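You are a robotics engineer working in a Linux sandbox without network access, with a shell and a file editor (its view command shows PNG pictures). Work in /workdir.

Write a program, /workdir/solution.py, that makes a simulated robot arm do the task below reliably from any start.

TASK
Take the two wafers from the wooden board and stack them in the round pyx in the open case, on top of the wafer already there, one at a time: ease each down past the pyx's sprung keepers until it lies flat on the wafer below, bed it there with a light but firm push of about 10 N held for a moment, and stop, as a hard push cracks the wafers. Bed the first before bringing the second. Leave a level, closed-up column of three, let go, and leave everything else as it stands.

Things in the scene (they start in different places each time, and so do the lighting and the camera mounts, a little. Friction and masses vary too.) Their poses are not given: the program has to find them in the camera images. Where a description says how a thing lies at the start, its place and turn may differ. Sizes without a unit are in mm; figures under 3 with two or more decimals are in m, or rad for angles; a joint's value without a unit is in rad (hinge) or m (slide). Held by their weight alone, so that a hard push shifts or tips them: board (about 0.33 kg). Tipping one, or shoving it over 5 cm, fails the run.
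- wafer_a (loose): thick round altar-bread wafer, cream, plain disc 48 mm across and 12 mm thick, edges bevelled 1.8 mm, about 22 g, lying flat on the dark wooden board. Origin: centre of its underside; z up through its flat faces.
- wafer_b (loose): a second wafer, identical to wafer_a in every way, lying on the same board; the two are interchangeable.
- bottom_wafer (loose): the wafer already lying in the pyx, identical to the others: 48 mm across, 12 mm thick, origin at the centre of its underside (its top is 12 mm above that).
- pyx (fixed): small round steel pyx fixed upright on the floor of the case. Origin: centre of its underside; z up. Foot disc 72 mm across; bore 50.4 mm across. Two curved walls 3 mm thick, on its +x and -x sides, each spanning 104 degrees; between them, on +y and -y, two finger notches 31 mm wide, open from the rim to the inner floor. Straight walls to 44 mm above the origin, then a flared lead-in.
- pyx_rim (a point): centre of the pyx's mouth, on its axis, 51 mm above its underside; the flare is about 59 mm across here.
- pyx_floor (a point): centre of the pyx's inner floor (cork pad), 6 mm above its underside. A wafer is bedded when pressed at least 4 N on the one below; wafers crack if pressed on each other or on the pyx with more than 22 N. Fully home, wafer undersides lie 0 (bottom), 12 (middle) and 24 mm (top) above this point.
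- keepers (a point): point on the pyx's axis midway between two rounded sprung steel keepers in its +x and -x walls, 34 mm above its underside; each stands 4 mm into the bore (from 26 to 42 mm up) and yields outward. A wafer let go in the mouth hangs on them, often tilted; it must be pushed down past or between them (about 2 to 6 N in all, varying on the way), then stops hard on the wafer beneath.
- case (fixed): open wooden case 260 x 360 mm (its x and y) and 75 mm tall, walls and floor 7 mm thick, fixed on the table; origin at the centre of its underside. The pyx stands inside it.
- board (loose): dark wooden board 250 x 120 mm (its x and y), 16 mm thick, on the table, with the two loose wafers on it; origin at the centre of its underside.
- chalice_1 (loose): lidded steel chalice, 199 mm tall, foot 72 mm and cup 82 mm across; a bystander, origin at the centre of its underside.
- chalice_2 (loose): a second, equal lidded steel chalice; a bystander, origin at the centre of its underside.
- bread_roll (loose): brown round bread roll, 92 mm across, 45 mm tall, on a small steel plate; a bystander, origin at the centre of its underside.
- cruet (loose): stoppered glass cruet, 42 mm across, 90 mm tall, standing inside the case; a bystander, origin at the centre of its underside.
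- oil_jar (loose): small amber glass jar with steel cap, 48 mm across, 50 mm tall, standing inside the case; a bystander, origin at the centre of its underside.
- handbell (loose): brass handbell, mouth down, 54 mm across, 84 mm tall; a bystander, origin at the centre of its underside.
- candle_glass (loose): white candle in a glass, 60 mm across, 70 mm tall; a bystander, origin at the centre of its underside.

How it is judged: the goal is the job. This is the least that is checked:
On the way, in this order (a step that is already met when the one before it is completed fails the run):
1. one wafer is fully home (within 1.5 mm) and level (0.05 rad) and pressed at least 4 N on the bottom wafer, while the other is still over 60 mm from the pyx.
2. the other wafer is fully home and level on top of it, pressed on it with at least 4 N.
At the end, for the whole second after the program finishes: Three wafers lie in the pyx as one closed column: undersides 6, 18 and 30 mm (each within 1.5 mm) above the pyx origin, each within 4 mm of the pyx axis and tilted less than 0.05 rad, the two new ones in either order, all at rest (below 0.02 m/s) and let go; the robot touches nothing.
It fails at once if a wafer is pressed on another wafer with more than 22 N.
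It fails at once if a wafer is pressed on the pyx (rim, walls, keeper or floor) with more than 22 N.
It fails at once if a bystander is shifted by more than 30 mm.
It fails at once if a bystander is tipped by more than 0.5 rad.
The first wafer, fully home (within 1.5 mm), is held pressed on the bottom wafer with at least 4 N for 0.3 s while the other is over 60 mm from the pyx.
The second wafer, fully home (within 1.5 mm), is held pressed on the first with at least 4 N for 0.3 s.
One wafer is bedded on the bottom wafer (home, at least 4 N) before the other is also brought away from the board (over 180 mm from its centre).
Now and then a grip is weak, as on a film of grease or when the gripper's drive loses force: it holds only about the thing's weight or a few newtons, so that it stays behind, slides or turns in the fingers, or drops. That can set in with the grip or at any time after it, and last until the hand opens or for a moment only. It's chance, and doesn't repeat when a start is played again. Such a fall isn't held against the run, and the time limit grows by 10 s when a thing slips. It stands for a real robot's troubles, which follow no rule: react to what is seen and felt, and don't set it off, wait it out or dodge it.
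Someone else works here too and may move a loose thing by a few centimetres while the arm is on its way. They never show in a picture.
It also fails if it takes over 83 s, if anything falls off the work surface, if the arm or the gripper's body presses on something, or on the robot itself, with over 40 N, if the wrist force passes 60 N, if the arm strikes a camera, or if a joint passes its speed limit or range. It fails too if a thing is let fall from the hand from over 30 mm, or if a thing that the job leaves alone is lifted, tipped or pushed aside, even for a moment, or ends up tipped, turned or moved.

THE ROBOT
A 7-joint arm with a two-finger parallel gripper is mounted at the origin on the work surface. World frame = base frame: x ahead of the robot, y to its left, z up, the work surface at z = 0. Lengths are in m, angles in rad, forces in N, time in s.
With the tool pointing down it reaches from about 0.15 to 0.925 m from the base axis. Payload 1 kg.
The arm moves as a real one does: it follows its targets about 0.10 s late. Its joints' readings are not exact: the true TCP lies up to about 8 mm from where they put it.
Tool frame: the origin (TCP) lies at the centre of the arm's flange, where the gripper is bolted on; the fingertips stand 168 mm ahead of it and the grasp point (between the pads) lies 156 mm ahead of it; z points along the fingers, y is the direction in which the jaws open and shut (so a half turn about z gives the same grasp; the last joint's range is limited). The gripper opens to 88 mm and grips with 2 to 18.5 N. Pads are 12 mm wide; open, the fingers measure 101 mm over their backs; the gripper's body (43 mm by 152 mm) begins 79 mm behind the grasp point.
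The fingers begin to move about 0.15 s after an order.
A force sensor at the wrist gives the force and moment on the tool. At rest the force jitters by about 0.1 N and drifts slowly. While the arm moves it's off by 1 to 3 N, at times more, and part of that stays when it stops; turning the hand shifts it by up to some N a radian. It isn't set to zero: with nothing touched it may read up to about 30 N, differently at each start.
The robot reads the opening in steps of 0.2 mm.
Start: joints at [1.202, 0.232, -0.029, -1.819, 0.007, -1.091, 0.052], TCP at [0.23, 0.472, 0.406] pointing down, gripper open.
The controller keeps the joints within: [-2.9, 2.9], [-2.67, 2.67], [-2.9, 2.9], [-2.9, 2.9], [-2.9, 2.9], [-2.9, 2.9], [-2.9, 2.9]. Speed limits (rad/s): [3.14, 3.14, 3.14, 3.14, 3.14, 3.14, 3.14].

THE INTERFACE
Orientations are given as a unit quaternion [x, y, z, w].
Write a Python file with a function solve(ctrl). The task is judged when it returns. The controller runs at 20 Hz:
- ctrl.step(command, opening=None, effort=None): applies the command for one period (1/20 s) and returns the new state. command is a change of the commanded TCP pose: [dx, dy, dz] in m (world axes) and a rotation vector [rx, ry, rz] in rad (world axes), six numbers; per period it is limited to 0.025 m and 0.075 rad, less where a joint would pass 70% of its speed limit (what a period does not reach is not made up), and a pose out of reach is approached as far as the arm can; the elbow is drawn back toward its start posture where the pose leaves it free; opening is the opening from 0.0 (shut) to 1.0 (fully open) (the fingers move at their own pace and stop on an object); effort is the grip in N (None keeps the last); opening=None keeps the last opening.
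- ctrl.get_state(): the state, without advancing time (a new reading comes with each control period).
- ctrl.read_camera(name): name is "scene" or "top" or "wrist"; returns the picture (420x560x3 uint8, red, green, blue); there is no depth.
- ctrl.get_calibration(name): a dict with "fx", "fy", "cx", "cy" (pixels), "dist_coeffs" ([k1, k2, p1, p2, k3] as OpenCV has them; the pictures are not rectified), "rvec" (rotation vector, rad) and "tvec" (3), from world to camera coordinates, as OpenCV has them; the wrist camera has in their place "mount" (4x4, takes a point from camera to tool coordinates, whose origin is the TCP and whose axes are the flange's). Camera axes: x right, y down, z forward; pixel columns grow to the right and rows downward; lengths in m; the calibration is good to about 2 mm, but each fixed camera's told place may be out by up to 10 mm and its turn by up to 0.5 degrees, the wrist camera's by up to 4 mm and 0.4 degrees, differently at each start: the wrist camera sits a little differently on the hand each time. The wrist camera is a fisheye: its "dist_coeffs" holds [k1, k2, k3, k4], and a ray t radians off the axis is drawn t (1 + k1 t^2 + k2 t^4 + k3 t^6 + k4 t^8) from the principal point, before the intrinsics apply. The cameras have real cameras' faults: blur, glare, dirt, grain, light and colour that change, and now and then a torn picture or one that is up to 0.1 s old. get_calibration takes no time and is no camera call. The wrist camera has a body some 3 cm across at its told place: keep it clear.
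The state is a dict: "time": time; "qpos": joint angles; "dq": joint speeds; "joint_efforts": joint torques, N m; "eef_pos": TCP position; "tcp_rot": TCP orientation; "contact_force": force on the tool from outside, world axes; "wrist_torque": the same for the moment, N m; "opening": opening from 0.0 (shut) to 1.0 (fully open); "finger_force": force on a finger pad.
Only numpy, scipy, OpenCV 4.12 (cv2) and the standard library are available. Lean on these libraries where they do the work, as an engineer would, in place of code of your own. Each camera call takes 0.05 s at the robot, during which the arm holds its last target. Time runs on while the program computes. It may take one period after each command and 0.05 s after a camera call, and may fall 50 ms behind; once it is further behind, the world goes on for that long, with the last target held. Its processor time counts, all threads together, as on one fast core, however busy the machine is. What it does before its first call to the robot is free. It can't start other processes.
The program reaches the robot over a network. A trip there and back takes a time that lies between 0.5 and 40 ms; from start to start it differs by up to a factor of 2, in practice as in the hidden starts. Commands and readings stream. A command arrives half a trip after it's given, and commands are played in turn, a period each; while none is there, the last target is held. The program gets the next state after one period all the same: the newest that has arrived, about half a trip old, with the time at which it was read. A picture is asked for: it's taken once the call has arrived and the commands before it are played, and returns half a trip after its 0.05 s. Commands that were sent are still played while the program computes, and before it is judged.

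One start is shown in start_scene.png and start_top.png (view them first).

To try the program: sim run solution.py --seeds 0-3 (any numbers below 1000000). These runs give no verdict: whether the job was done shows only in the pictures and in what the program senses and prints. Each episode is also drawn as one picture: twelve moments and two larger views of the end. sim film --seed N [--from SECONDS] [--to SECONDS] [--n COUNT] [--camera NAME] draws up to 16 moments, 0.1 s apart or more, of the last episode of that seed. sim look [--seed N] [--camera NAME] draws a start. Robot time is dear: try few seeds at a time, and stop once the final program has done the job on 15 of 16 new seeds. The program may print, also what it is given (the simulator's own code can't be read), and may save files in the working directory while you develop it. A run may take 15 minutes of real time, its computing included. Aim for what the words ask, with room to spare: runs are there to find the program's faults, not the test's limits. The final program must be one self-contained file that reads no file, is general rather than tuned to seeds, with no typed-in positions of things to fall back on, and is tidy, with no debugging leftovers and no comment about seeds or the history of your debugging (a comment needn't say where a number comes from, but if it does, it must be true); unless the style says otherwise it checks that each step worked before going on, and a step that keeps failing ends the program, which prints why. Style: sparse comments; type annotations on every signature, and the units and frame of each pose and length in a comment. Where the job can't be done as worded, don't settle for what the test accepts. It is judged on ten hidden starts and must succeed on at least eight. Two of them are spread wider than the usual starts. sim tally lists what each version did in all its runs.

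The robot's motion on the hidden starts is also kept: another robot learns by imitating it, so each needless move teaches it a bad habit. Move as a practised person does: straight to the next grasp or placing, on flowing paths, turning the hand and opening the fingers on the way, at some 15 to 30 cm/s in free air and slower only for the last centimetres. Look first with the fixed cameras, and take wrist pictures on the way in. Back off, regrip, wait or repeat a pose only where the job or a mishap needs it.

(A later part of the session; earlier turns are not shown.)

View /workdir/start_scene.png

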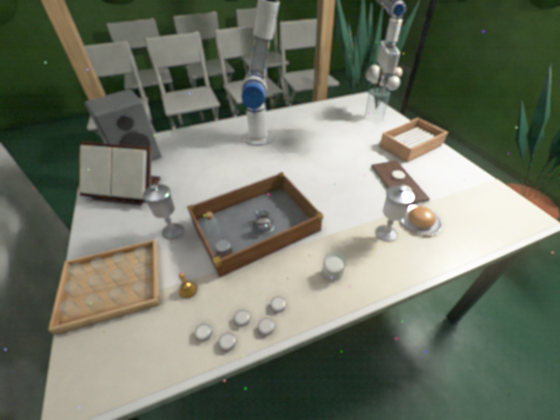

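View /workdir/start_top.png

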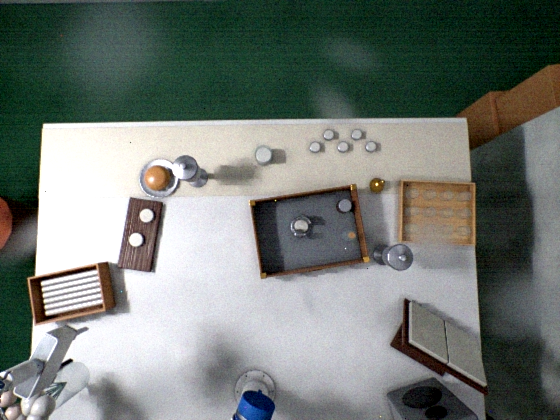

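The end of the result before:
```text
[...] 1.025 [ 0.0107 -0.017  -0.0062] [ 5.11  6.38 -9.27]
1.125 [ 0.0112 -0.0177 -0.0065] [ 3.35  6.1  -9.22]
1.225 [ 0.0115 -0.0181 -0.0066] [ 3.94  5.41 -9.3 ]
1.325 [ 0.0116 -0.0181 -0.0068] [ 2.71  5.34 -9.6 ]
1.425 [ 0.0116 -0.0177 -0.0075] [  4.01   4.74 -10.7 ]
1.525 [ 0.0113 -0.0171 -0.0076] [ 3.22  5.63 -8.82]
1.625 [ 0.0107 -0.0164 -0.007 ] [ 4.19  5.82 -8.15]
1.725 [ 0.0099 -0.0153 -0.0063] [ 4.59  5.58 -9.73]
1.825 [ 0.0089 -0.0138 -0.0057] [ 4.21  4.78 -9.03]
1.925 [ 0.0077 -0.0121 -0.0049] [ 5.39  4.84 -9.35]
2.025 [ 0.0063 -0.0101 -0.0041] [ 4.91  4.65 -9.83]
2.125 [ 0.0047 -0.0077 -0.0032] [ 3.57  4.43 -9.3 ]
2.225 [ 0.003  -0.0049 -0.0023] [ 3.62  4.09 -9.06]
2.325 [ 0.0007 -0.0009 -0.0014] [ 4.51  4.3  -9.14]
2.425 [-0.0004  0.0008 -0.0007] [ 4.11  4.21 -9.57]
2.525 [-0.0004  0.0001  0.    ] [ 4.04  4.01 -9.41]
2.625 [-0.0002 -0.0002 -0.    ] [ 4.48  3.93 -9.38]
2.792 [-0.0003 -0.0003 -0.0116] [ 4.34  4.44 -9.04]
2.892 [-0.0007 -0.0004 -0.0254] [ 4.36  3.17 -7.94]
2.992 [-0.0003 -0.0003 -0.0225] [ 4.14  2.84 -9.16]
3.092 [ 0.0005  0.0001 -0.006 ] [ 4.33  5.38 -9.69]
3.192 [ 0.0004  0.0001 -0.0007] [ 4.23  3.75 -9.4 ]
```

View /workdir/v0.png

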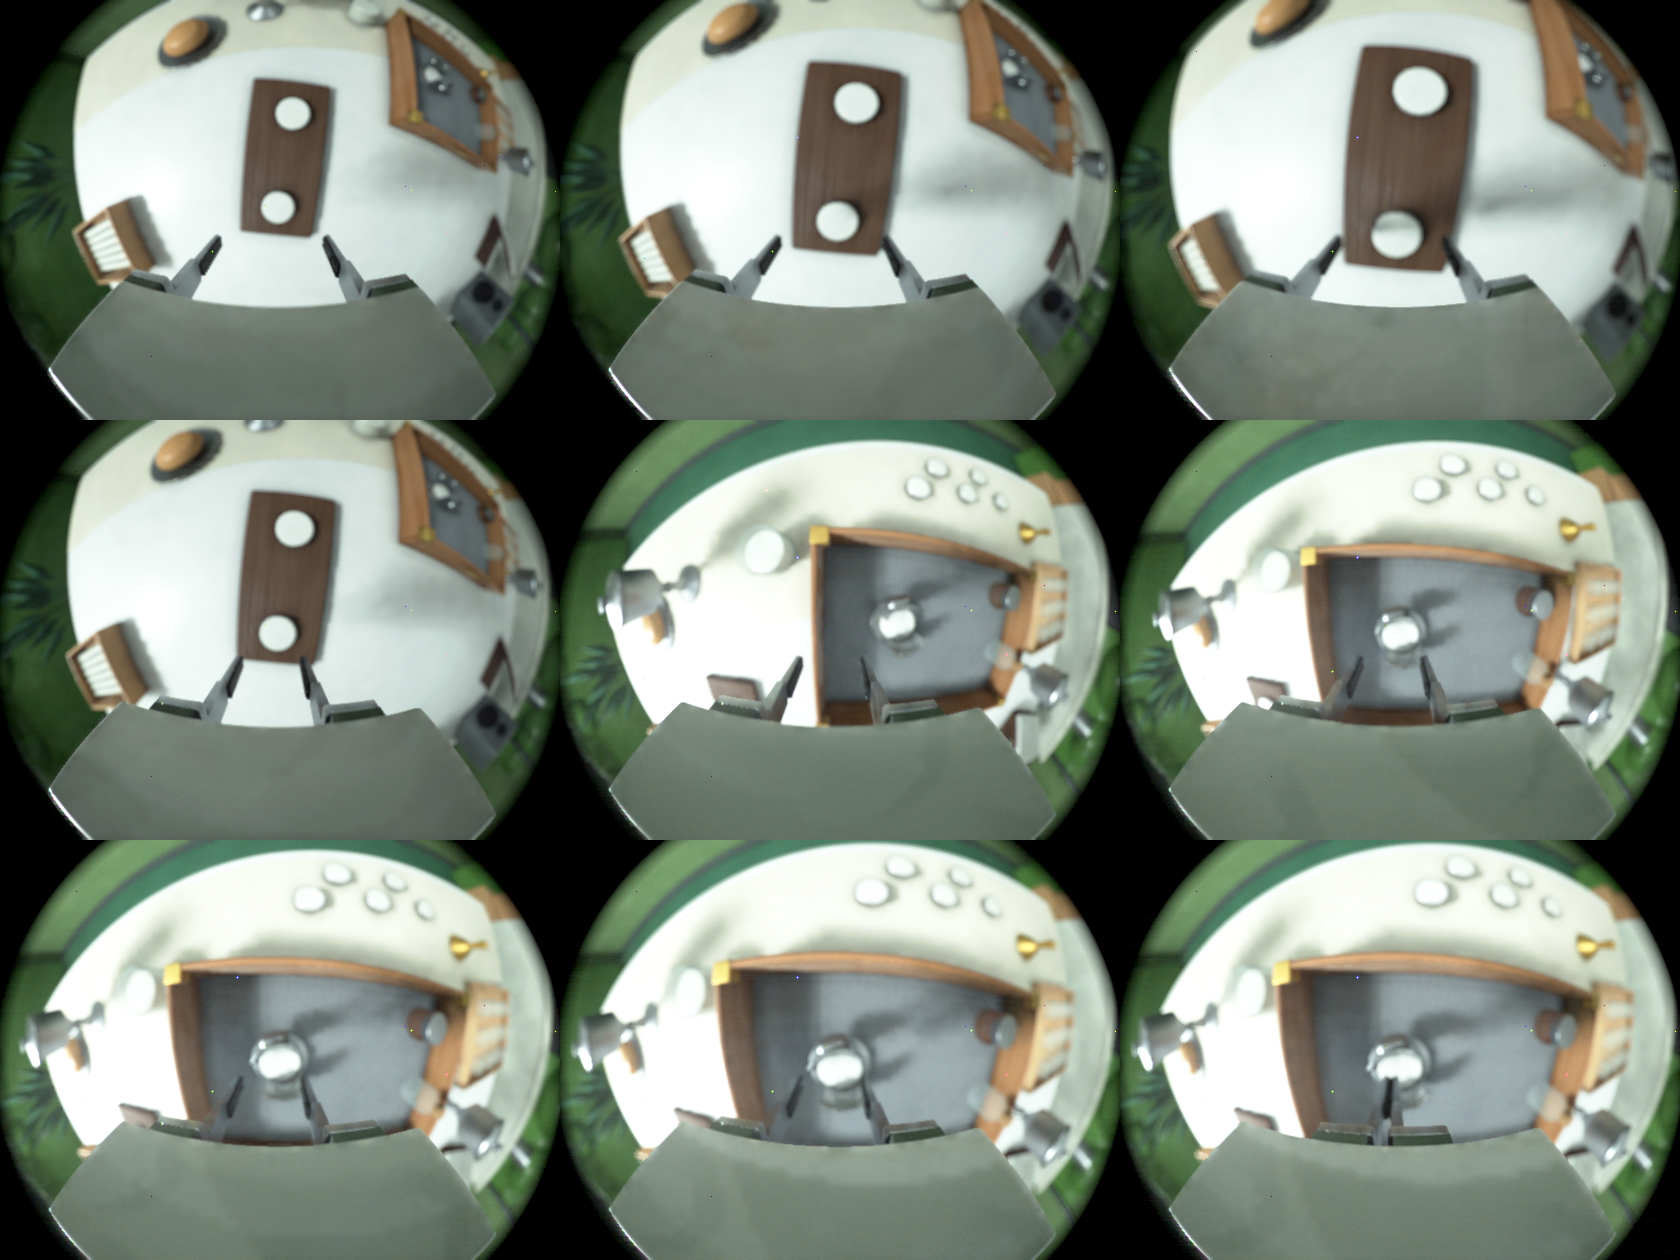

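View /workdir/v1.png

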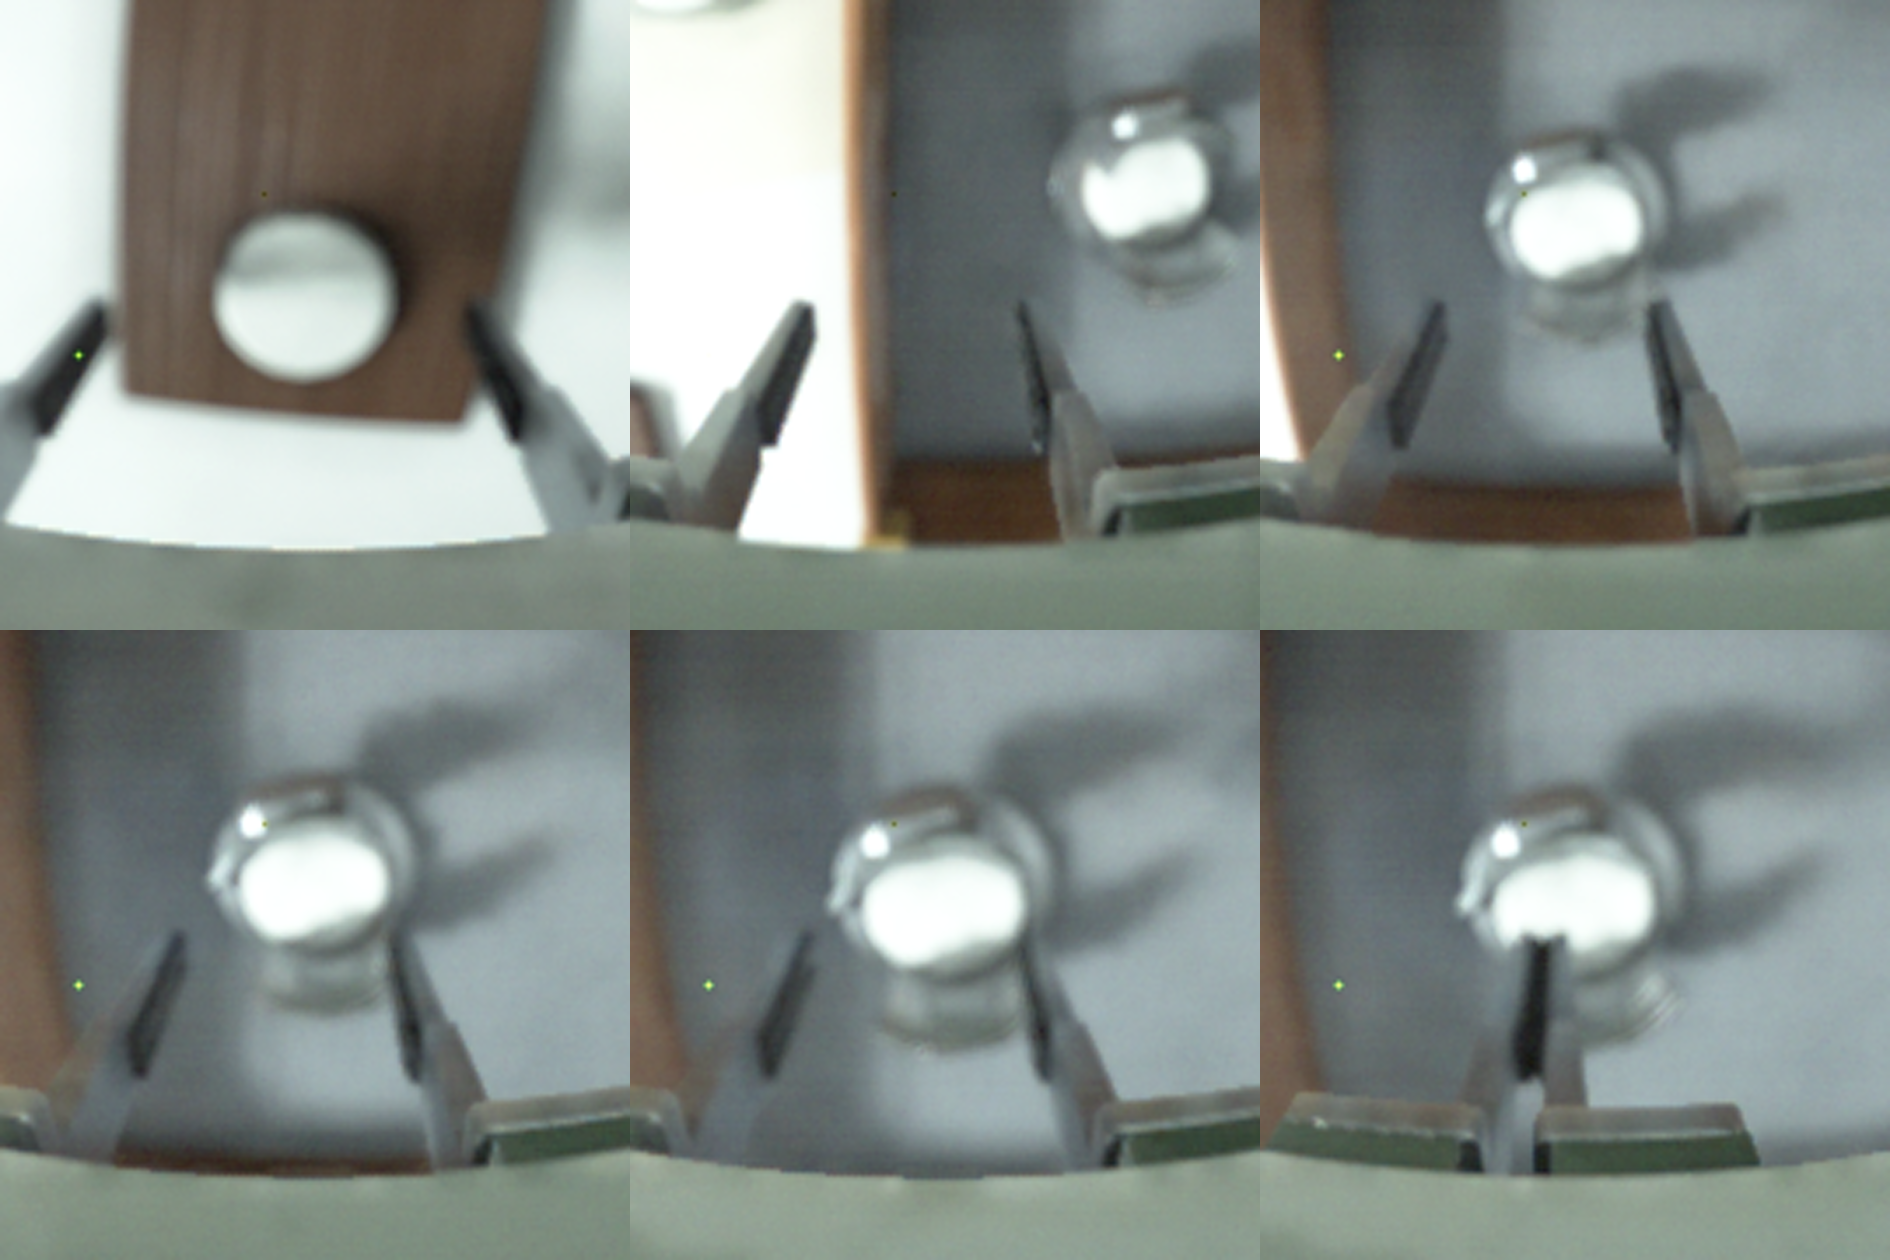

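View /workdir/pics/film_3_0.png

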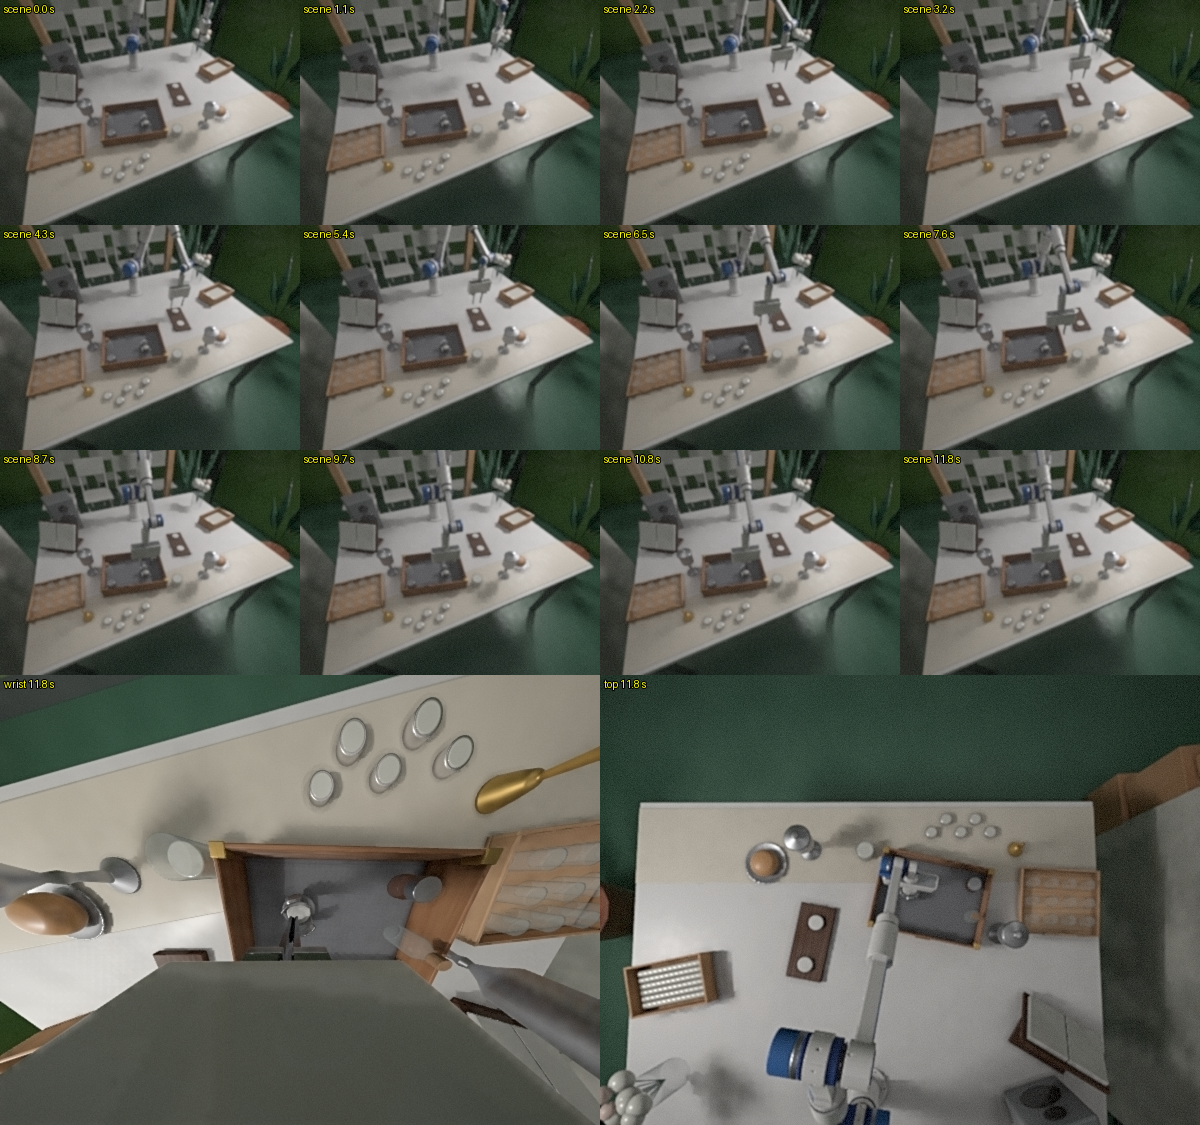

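```bash
cd /workdir; mkdir -p look; for s in $(seq 0 59); do for c in top scene; do f=$(sim look --seed $s --camera $c | sed 's/picture: //'); mv $f look/${c}_$s.png; done; done; ls look | wc -l; rm pics/look*
python3 -c "
import cv2,numpy as np
I=[cv2.imread(f'look/top_{i}.png') for i in range(24,60)]
I=[cv2.resize(i[100:360,40:480],None,fx=.75,fy=.75,interpolation=cv2.INTER_AREA) for i in I]
cv2.imwrite('v0.png',np.vstack([np.hstack(I[k:k+6]) for k in range(0,36,6)]))
I=[cv2.imread(f'look/scene_{i}.png') for i in range(0,20)]
I=[cv2.resize(i[130:300,220:480],None,fx=1.5,fy=1.5) for i in I]
cv2.imwrite('v1.png',np.vstack([np.hstack(I[k:k+5]) for k in range(0,20,5)]))
"
```

View /workdir/v0.png

View /workdir/v1.png

```text
120
```

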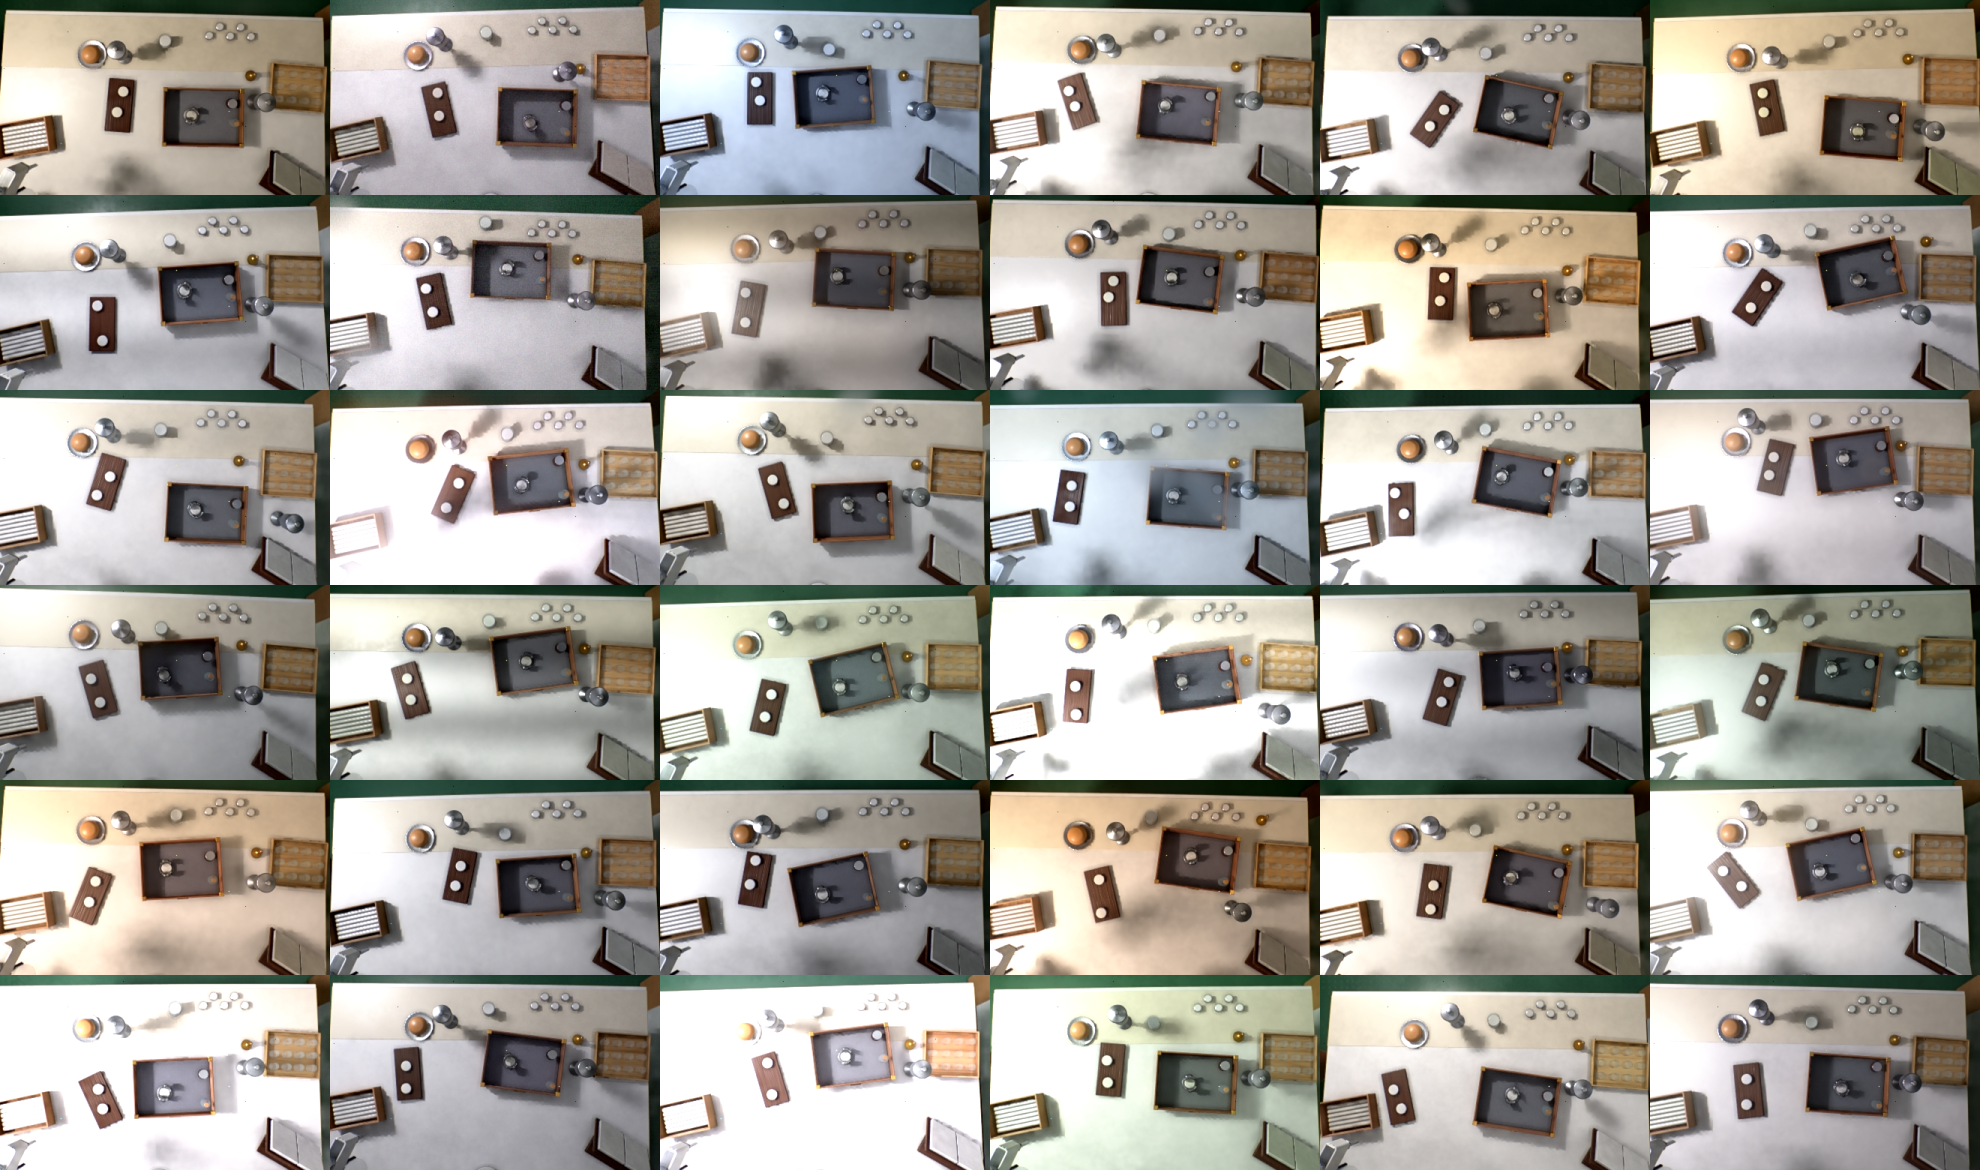

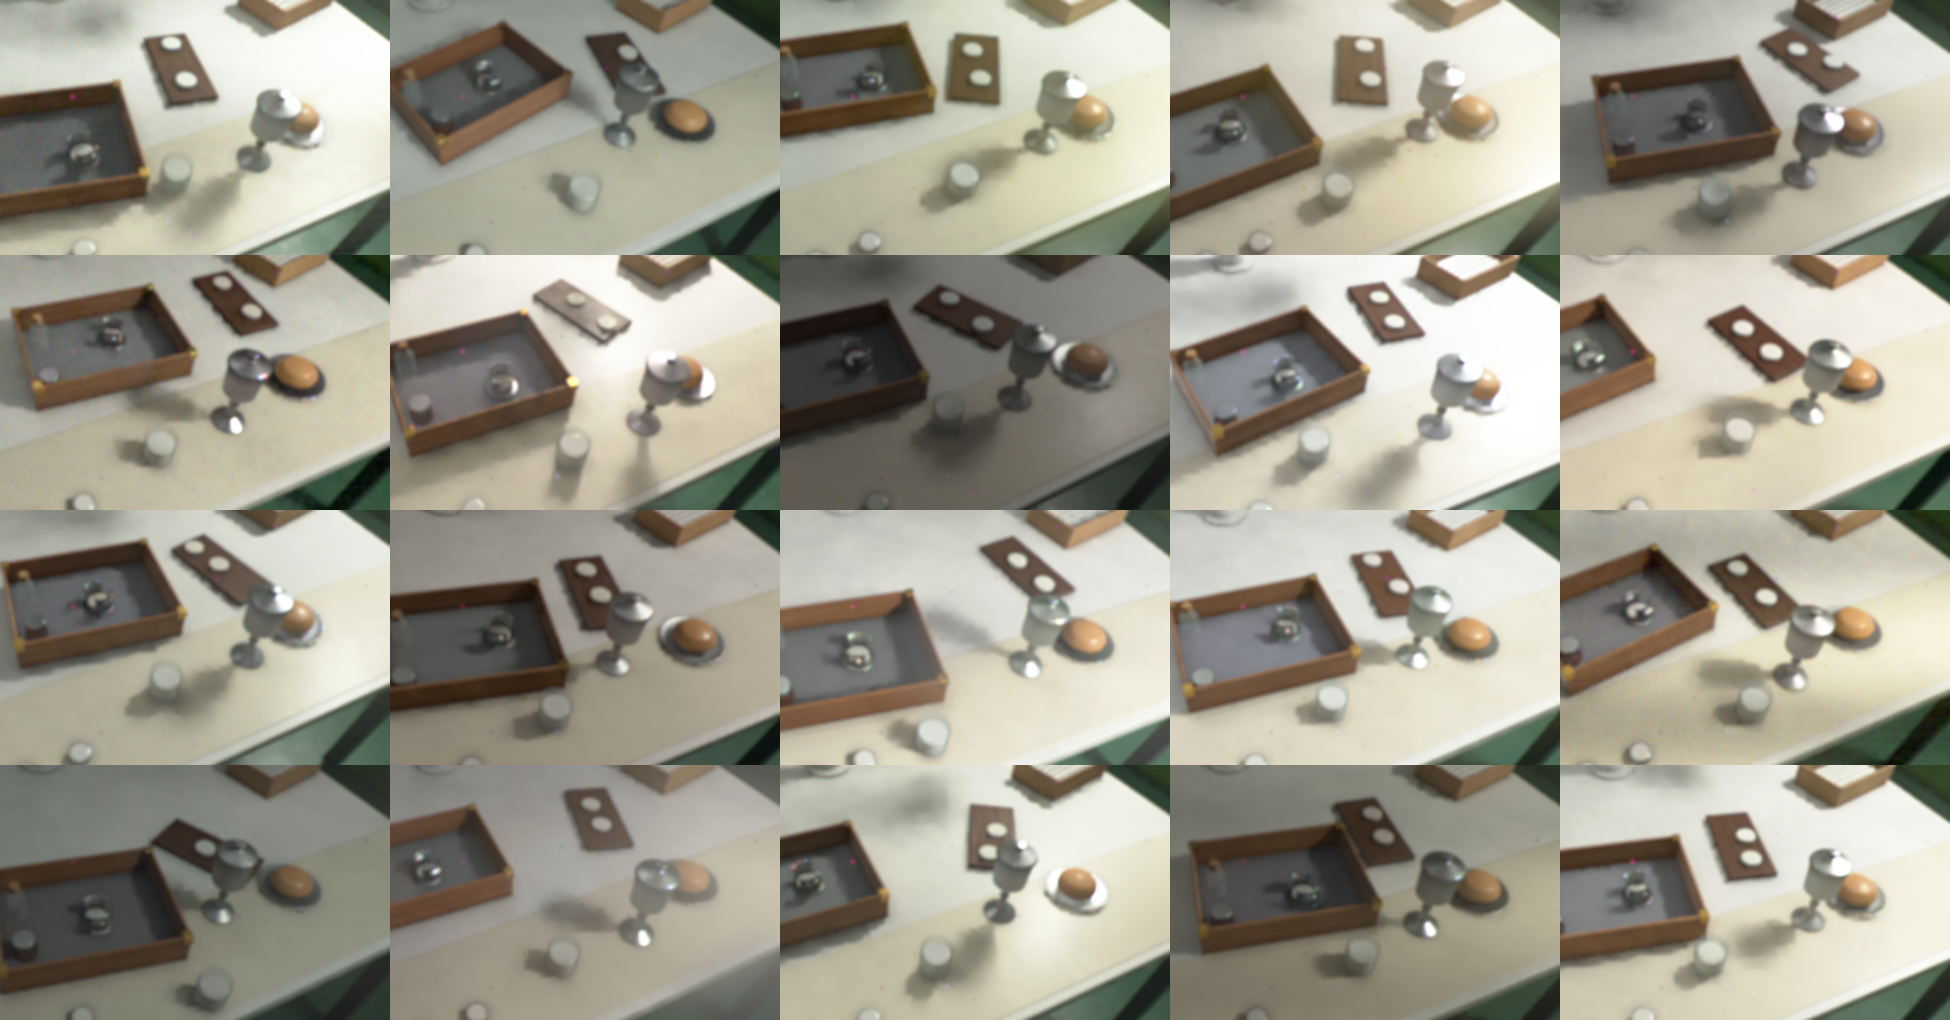

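```bash
cd /workdir; cat > vis.py <<'E'
from __future__ import annotations
from dataclasses import dataclass
import cv2
import numpy as np
from scipy.spatial.transform import Rotation
Array = np.ndarray

def rot2(a):
    return np.array([[np.cos(a), -np.sin(a)], [np.sin(a), np.cos(a)]])

@dataclass
class View:
    image: Array
    K: Array
    dist: Array
    R: Array
    t: Array
    fisheye: bool

    @property
    def eye(self): return -self.R.T @ self.t

    def project(self, pts):
        cam = (pts.reshape(-1,3) @ self.R.T + self.t)[None]
        f = cv2.fisheye.projectPoints if self.fisheye else cv2.projectPoints
        return f(cam, np.zeros(3), np.zeros(3), self.K, self.dist)[0].reshape(pts.shape[:-1]+(2,))

    def plan(self, centre, step, half, yaw=0.0, image=None):
        axes = np.zeros((3, 2)); axes[:2] = rot2(yaw) * step
        corner = centre - axes @ [half, half]
        H = np.column_stack([self.R @ axes, self.R @ corner + self.t])
        f = cv2.fisheye.initUndistortRectifyMap if self.fisheye else cv2.initUndistortRectifyMap
        n = 2 * half + 1
        mx, my = f(self.K, self.dist, np.linalg.inv(H), np.eye(3), (n, n), cv2.CV_32FC1)
        return cv2.remap(self.image if image is None else image, mx, my, cv2.INTER_LINEAR, borderMode=cv2.BORDER_REPLICATE)

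def intr(c): return np.array([[c['fx'],0,c['cx']],[0,c['fy'],c['cy']],[0,0,1.]])
def fixed_view(im,c):
    return View(im,intr(c),np.asarray(c['dist_coeffs'],float),cv2.Rodrigues(np.asarray(c['rvec'],float))[0],np.asarray(c['tvec'],float),False)
def wrist_view(im,c,pos,quat,off=np.zeros(3)):
    Rt=Rotation.from_quat(quat).as_matrix(); M=c['mount']
    R=(Rt@M[:3,:3]).T
    return View(im,intr(c),np.asarray(c['dist_coeffs'],float),R,-R@(pos+Rt@(M[:3,3]+off)),True)

def tone(im):
    return np.log(im.astype(np.float32).mean(2)+20)

def find_rect(view, size, z, around=(0.5,0.), reach=0.65):
    g=cv2.GaussianBlur(tone(view.image),(0,0),.8)
    def search(c,step,half,yaws):
        best=(-1e9,)
        for yaw in yaws:
            p=view.plan(np.r_[c,z],step,half,yaw,g)
            gx=cv2.Sobel(p,-1,1,0,ksize=1); gy=cv2.Sobel(p,-1,0,1,ksize=1)
            gx=np.tanh(gx*4);gy=np.tanh(gy*4)
            for turn,(lx,ly) in enumerate((size,size[::-1])):
                a,b=round(lx/2/step),round(ly/2/step)
                ex=cv2.blur(gx,(1,2*b-1)); ey=cv2.blur(gy,(2*a-1,1))
                sides=np.array([-ex[b:-b,:-2*a],ex[b:-b,2*a:],-ey[:-2*b,a:-a],ey[2*b:,a:-a]])
                s=sides.mean(0)+sides.min(0)
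                _,m,_,loc=cv2.minMaxLoc(s)
                if m>best[0]: best=(m,c+rot2(yaw)@(np.add(loc,(a,b))-half)*step,yaw+turn*np.pi/2)
        return best
    s,c,yaw=search(np.array(around),.0075,int(reach/.0075),np.arange(0,np.pi/2,.07))
    s,c,yaw=search(c,.004,int(max(size)/2/.004)+6,yaw+np.arange(-.06,.061,.015))
    return s,c,(yaw+np.pi/2)%np.pi-np.pi/2

def disc_map(p, r, w):
    """bright disc score: lower quantile of the rim contrast over sectors"""
    n=int(np.ceil(r+w))+1; y,x=np.mgrid[-n:n+1,-n:n+1]; rr=np.hypot(x,y); an=np.arctan2(y,x)
    out=[]
    for k in range(8):
        m=np.cos(an-k*np.pi/4)>np.cos(np.pi/7)
        i=m&(rr<r-.15*w)&(rr>r-1.2*w); o=m&(rr>r+.15*w)&(rr<r+w)
        out.append(cv2.filter2D(p,-1,(i/i.sum()-o/o.sum()).astype(np.float32)))
    out=np.sort(out,axis=0)
    return out[:5].mean(0)

def discs_in(view,c,yaw,inner,z,n,r=.0235):
    step=.002; half=int((max(inner)/2+.04)/step)
    p=view.plan(np.r_[c,z],step,half,yaw,tone(view.image))
    s=disc_map(p,r/step,.007/step)
    g=(np.arange(2*half+1)-half)*step; X,Y=np.meshgrid(g,g)
    s[(abs(X)>inner[0]/2)|(abs(Y)>inner[1]/2)]=-1
    res=[]
    for _ in range(n):
        _,m,_,(i,j)=cv2.minMaxLoc(s); res.append((m,c+rot2(yaw)@[g[i],g[j]],(g[i],g[j])))
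        s[np.hypot(X-g[i],Y-g[j])<.04]=-1
    return res
E
cat > t1.py <<'E'
from vis import *
import pickle,time
c=pickle.load(open('p1.pkl','rb'))['top_c']
out=[]
for s in range(60):
    v=fixed_view(cv2.imread(f'look/top_{s}.png')[:,:,::-1].copy(),c)
    t=time.process_time()
    b=find_rect(v,(.25,.12),.016); k=find_rect(v,(.26,.36),.075)
    w=discs_in(v,b[1],b[2],(.23,.10),.027,3); p=discs_in(v,k[1],k[2],(.14,.22),.025,2,.022)
    print(s,'%.2f'%(time.process_time()-t),'B %.2f'%b[0],b[1].round(2),'%.2f C %.2f'%(b[2],k[0]),k[1].round(2),'%.2f'%k[2],'w',[round(x[0],2) for x in w],'p',[round(x[0],2) for x in p],np.round(p[0][2],3),np.round(w[0][2],3),np.round(w[1][2],3))
E
python3 t1.py
```

```text
0 0.40 B 1.72 [0.48 0.18] -0.21 C 1.02 [ 0.61 -0.21] -0.21 w [0.79, 0.42, 0.03] p [0.52, 0.08] [0.024 0.078] [-0.076  0.004] [ 0.064 -0.002]
1 0.40 B 1.90 [0.51 0.32] -0.23 C 1.24 [ 0.46 -0.06] 0.21 w [1.05, 1.03, 0.04] p [0.1, 0.05] [-0.016  0.042] [-0.022  0.024] [0.056 0.008]
2 0.39 B 1.97 [0.51 0.2 ] -0.58 C 1.27 [ 0.45 -0.11] -0.21 w [1.18, 1.12, 0.06] p [0.52, 0.07] [0.006 0.058] [0.06  0.014] [-0.044 -0.006]
3 0.39 B 1.65 [0.53 0.16] -0.58 C 1.26 [ 0.62 -0.25] 0.00 w [0.73, 0.62, 0.03] p [0.57, 0.11] [-0.022  0.042] [0.054 0.024] [-0.072  0.01 ]
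4 0.38 B 1.41 [0.49 0.37] 0.15 C 1.04 [ 0.57 -0.04] -0.19 w [0.67, 0.45, 0.05] p [0.39, 0.11] [0.004 0.038] [-0.024 -0.012] [0.06  0.024]
5 0.36 B 1.89 [0.47 0.36] -0.05 C 1.11 [ 0.5  -0.05] -0.08 w [0.94, 0.75, 0.03] p [0.52, 0.08] [-0.024  0.044] [-0.062  0.004] [0.07  0.012]
6 0.37 B 1.97 [0.44 0.26] 0.27 C 1.27 [ 0.57 -0.1 ] -0.07 w [0.99, 0.89, 0.07] p [0.17, 0.07] [0.032 0.048] [ 0.09  -0.006] [-0.022  0.006]
7 0.37 B 1.95 [0.49 0.17] 0.41 C 0.95 [ 0.52 -0.2 ] -0.06 w [1.01, 1.0, 0.08] p [0.62, 0.1] [-0.006  0.06 ] [-0.058  0.014] [ 0.058 -0.02 ]
8 0.37 B 1.92 [0.43 0.31] -0.16 C 1.29 [ 0.55 -0.09] 0.09 w [0.93, 0.86, 0.07] p [0.44, 0.07] [0.026 0.042] [ 0.072 -0.002] [-0.036  0.006]
9 0.38 B 1.86 [0.54 0.19] 0.16 C 0.94 [ 0.46 -0.27] 0.14 w [0.7, 0.57, 0.07] p [0.19, 0.08] [0.014 0.07 ] [-0.036 -0.008] [ 0.062 -0.006]
10 0.39 B 1.91 [0.56 0.29] 0.14 C 0.98 [ 0.55 -0.06] -0.20 w [0.96, 0.86, 0.03] p [0.46, 0.07] [-0.012  0.024] [-0.082 -0.012] [ 0.002 -0.006]
11 0.40 B 1.01 [0.52 0.18] -0.20 C 0.90 [ 0.58 -0.16] -0.20 w [0.24, 0.17, 0.05] p [0.28, 0.04] [-0.02  0.07] [0.03  0.004] [-0.062  0.   ]
12 0.39 B 1.94 [0.49 0.36] 0.10 C 1.27 [ 0.62 -0.18] -0.16 w [1.13, 1.07, 0.05] p [0.36, 0.07] [-0.004  0.03 ] [-0.02  -0.014] [ 0.082 -0.01 ]
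13 0.39 B 1.90 [0.51 0.26] -0.23 C 1.05 [ 0.58 -0.12] -0.09 w [0.93, 0.86, 0.04] p [0.39, 0.1] [-0.022  0.07 ] [-0.076 -0.016] [0.04  0.016]
14 0.39 B 1.95 [0.57 0.2 ] 0.05 C 1.09 [ 0.54 -0.15] 0.14 w [1.06, 0.98, 0.04] p [0.31, 0.08] [0.012 0.052] [-0.068 -0.002] [ 0.052 -0.002]
15 0.38 B 1.87 [0.59 0.2 ] 0.44 C 1.08 [ 0.65 -0.16] -0.20 w [1.14, 1.05, 0.02] p [0.31, 0.04] [0.01  0.026] [-0.002 -0.006] [0.086 0.026]
16 0.39 B 1.90 [0.44 0.25] -0.31 C 0.96 [ 0.45 -0.23] -0.04 w [1.1, 1.05, 0.05] p [0.22, 0.07] [0.012 0.016] [-0.032 -0.004] [0.052 0.   ]
17 0.37 B 1.92 [0.53 0.24] -0.61 C 1.09 [ 0.51 -0.28] -0.09 w [0.93, 0.78, 0.07] p [0.56, 0.09] [-0.018  0.04 ] [ 0.082 -0.01 ] [-0.004  0.01 ]
18 0.37 B 1.81 [0.5 0.2] -0.19 C 0.88 [ 0.59 -0.09] -0.18 w [0.85, 0.8, 0.05] p [0.34, 0.05] [0.036 0.05 ] [-0.04  0.02] [0.05  0.012]
19 0.37 B 1.91 [0.49 0.18] -0.25 C 0.91 [ 0.56 -0.18] -0.20 w [0.92, 0.92, 0.06] p [0.61, 0.08] [-0.01   0.062] [0.072 0.012] [-0.012  0.024]
20 0.37 B 1.94 [0.49 0.26] -0.55 C 0.94 [ 0.63 -0.19] 0.02 w [0.91, 0.91, 0.03] p [0.38, 0.04] [-0.004  0.02 ] [ 0.022 -0.004] [-0.062  0.   ]
21 0.37 B 1.96 [0.48 0.21] 0.16 C 0.95 [ 0.44 -0.23] -0.18 w [1.05, 0.95, 0.07] p [0.46, 0.09] [0.002 0.076] [-0.088 -0.006] [0.002 0.014]
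22 0.37 B 1.98 [0.52 0.24] 0.25 C 1.11 [ 0.51 -0.24] 0.05 w [1.14, 1.09, 0.03] p [0.31, 0.05] [0.002 0.074] [ 0.028 -0.004] [-0.082  0.002]
23 0.38 B 1.84 [0.59 0.18] 0.01 C 0.96 [ 0.54 -0.18] -0.23 w [0.83, 0.69, 0.02] p [0.33, 0.05] [-0.002  0.064] [0.062 0.004] [-0.058  0.012]
24 0.37 B 1.99 [0.51 0.17] -0.09 C 1.24 [ 0.46 -0.21] -0.03 w [1.27, 1.11, 0.07] p [0.32, 0.08] [0.006 0.05 ] [ 0.064 -0.012] [-0.032  0.008]
25 0.37 B 1.88 [0.49 0.22] 0.22 C 1.08 [ 0.46 -0.23] -0.05 w [1.05, 0.94, 0.07] p [0.22, 0.07] [-0.032  0.024] [-0.026  0.004] [ 0.078 -0.01 ]
26 0.38 B 1.94 [0.54 0.26] 0.01 C 1.06 [ 0.54 -0.08] 0.05 w [1.06, 1.02, 0.06] p [0.51, 0.05] [0.026 0.048] [-0.008  0.   ] [0.076 0.018]
27 0.37 B 1.83 [0.53 0.32] 0.33 C 0.91 [ 0.48 -0.15] -0.09 w [0.78, 0.69, 0.08] p [0.42, 0.07] [0.018 0.066] [-0.022  0.016] [0.056 0.02 ]
28 0.37 B 1.92 [0.45 0.19] -0.62 C 1.02 [ 0.48 -0.19] -0.23 w [0.99, 0.94, 0.04] p [0.4, 0.12] [-0.032  0.034] [ 0.06  -0.012] [-0.038  0.   ]
29 0.38 B 1.93 [0.5  0.18] 0.21 C 0.98 [ 0.41 -0.26] -0.06 w [1.03, 0.94, 0.07] p [0.47, 0.08] [-0.028  0.024] [0.068 0.004] [-0.018  0.018]
30 0.39 B 1.96 [0.4  0.25] -0.03 C 0.99 [ 0.53 -0.2 ] 0.07 w [1.28, 1.17, 0.05] p [0.44, 0.12] [0.026 0.07 ] [-0.07  -0.006] [0.088 0.024]
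31 0.39 B 1.97 [0.51 0.24] 0.23 C 1.29 [ 0.64 -0.12] -0.03 w [1.12, 1.1, 0.07] p [0.36, 0.09] [0.014 0.018] [-0.046  0.016] [0.066 0.024]
32 0.38 B 1.49 [0.47 0.31] -0.16 C 1.14 [ 0.6  -0.18] -0.06 w [0.49, 0.41, 0.03] p [0.47, 0.05] [0.014 0.076] [-0.06   0.004] [0.074 0.026]
33 0.37 B 1.94 [0.52 0.15] 0.03 C 1.14 [ 0.59 -0.16] -0.14 w [1.09, 1.04, 0.07] p [0.58, 0.09] [0.014 0.042] [0.006 0.022] [ 0.08  -0.002]
34 0.37 B 1.96 [0.54 0.16] -0.03 C 0.92 [ 0.47 -0.15] 0.01 w [1.16, 1.13, 0.07] p [0.47, 0.07] [-0.008  0.062] [ 0.072 -0.012] [-0.036  0.004]
35 0.37 B 1.98 [0.52 0.22] -0.61 C 1.12 [ 0.63 -0.25] 0.20 w [1.15, 1.1, 0.04] p [0.29, 0.07] [-0.032  0.022] [ 0.066 -0.004] [-0.054 -0.002]
36 0.37 B 1.91 [0.57 0.23] -0.30 C 1.41 [ 0.43 -0.22] -0.06 w [0.94, 0.87, 0.09] p [0.32, 0.08] [0.006 0.042] [-0.072  0.024] [ 0.028 -0.008]
37 0.37 B 1.56 [0.51 0.15] -0.42 C 1.08 [ 0.58 -0.21] 0.10 w [0.74, 0.57, 0.01] p [0.41, 0.04] [-0.018  0.042] [ 0.056 -0.004] [-0.068  0.002]
38 0.38 B 1.91 [0.53 0.18] 0.28 C 1.15 [ 0.43 -0.16] 0.03 w [1.1, 1.04, 0.03] p [0.29, 0.1] [0.028 0.018] [-0.068 -0.012] [0.05  0.008]
39 0.38 B 1.94 [0.5  0.36] -0.15 C 0.65 [ 0.5 -0.2] -0.06 w [0.96, 0.93, 0.07] p [0.29, 0.03] [0.008 0.068] [ 0.056 -0.008] [-0.04  -0.014]
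40 0.38 B 1.94 [0.45 0.35] 0.02 C 0.93 [ 0.57 -0.18] -0.22 w [0.86, 0.85, 0.05] p [0.46, 0.1] [0.012 0.07 ] [-0.02  -0.016] [0.078 0.024]
41 0.39 B 1.82 [0.64 0.14] -0.24 C 1.35 [ 0.66 -0.22] 0.14 w [0.73, 0.66, 0.04] p [0.4, 0.03] [0.022 0.038] [0.044 0.02 ] [-0.042  0.02 ]
42 0.38 B 1.70 [0.51 0.27] 0.28 C 1.30 [ 0.6  -0.11] 0.05 w [0.91, 0.79, 0.02] p [0.34, 0.05] [-0.026  0.072] [-0.058  0.008] [0.058 0.018]
43 0.39 B 1.94 [0.51 0.35] 0.29 C 1.02 [ 0.64 -0.22] 0.14 w [0.79, 0.76, 0.08] p [0.65, 0.07] [0.006 0.036] [-0.044  0.008] [ 0.056 -0.004]
44 0.39 B 1.95 [0.43 0.22] -0.23 C 1.13 [ 0.55 -0.17] 0.24 w [1.02, 0.99, 0.04] p [0.51, 0.07] [-0.016  0.066] [ 0.062 -0.004] [-0.042  0.002]
45 0.38 B 1.85 [0.49 0.32] -0.08 C 1.19 [ 0.55 -0.23] 0.12 w [0.77, 0.52, 0.08] p [0.46, 0.08] [0.008 0.066] [0.042 0.014] [-0.088  0.   ]
46 0.38 B 1.87 [0.48 0.15] -0.31 C 0.77 [ 0.56 -0.19] 0.18 w [1.1, 1.06, 0.02] p [0.44, 0.07] [0.03  0.006] [ 0.074 -0.006] [-0.022 -0.002]
47 0.38 B 1.81 [0.51 0.2 ] -0.40 C 1.02 [ 0.58 -0.15] -0.17 w [0.83, 0.78, 0.05] p [0.48, 0.14] [0.022 0.04 ] [0.05 0.02] [-0.046 -0.008]
48 0.38 B 1.79 [0.46 0.3 ] -0.38 C 1.22 [ 0.58 -0.12] 0.04 w [0.79, 0.75, 0.09] p [0.62, 0.11] [0.01 0.07] [0.07  0.002] [-0.028 -0.006]
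49 0.36 B 1.97 [0.55 0.12] -0.20 C 1.14 [ 0.5  -0.24] 0.05 w [1.27, 1.27, 0.12] p [0.28, 0.09] [0.012 0.018] [-0.048  0.014] [0.046 0.006]
50 0.37 B 1.97 [0.54 0.28] -0.17 C 1.22 [ 0.5  -0.09] 0.20 w [1.2, 1.13, 0.14] p [0.42, 0.11] [-0.024  0.062] [0.088 0.016] [-0.026  0.022]
51 0.38 B 1.88 [0.47 0.2 ] 0.24 C 1.20 [ 0.62 -0.23] -0.16 w [0.94, 0.93, 0.06] p [0.59, 0.07] [0.018 0.03 ] [0.07 0.  ] [-0.08   0.024]
52 0.39 B 1.94 [0.48 0.2 ] -0.15 C 1.19 [ 0.53 -0.23] -0.23 w [1.03, 1.02, 0.08] p [0.28, 0.05] [0.008 0.064] [0.028 0.002] [-0.082 -0.002]
53 0.37 B 1.35 [0.54 0.33] 0.67 C 0.99 [ 0.61 -0.12] 0.21 w [0.63, 0.42, 0.04] p [0.44, 0.06] [-0.028  0.06 ] [-0.046 -0.012] [0.062 0.012]
54 0.38 B 1.92 [0.42 0.26] 0.44 C 1.15 [ 0.48 -0.08] 0.04 w [0.71, 0.64, 0.08] p [0.33, 0.06] [-0.02   0.044] [-0.04   0.006] [ 0.05  -0.012]
55 0.38 B 1.96 [0.54 0.36] 0.08 C 1.05 [ 0.58 -0.17] -0.11 w [1.22, 1.08, 0.08] p [0.44, 0.12] [0.006 0.058] [-0.066  0.01 ] [0.036 0.002]
56 0.40 B 1.47 [0.52 0.21] 0.31 C 0.81 [ 0.61 -0.17] 0.09 w [0.57, 0.5, 0.03] p [0.29, 0.06] [0.006 0.028] [-0.07   0.014] [ 0.076 -0.008]
57 0.39 B 1.88 [0.56 0.16] -0.09 C 1.51 [ 0.5  -0.22] -0.08 w [1.04, 0.96, 0.05] p [0.34, 0.07] [-0.008  0.026] [-0.058  0.008] [0.042 0.02 ]
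58 0.39 B 1.92 [0.43 0.36] 0.21 C 1.39 [ 0.42 -0.18] -0.17 w [1.07, 1.02, 0.03] p [0.41, 0.08] [0.018 0.022] [-0.054 -0.008] [0.038 0.01 ]
59 0.40 B 1.85 [0.46 0.26] 0.11 C 1.01 [ 0.49 -0.19] -0.09 w [0.89, 0.89, 0.07] p [0.35, 0.05] [-0.024  0.026] [-0.06   0.016] [0.054 0.004]
```

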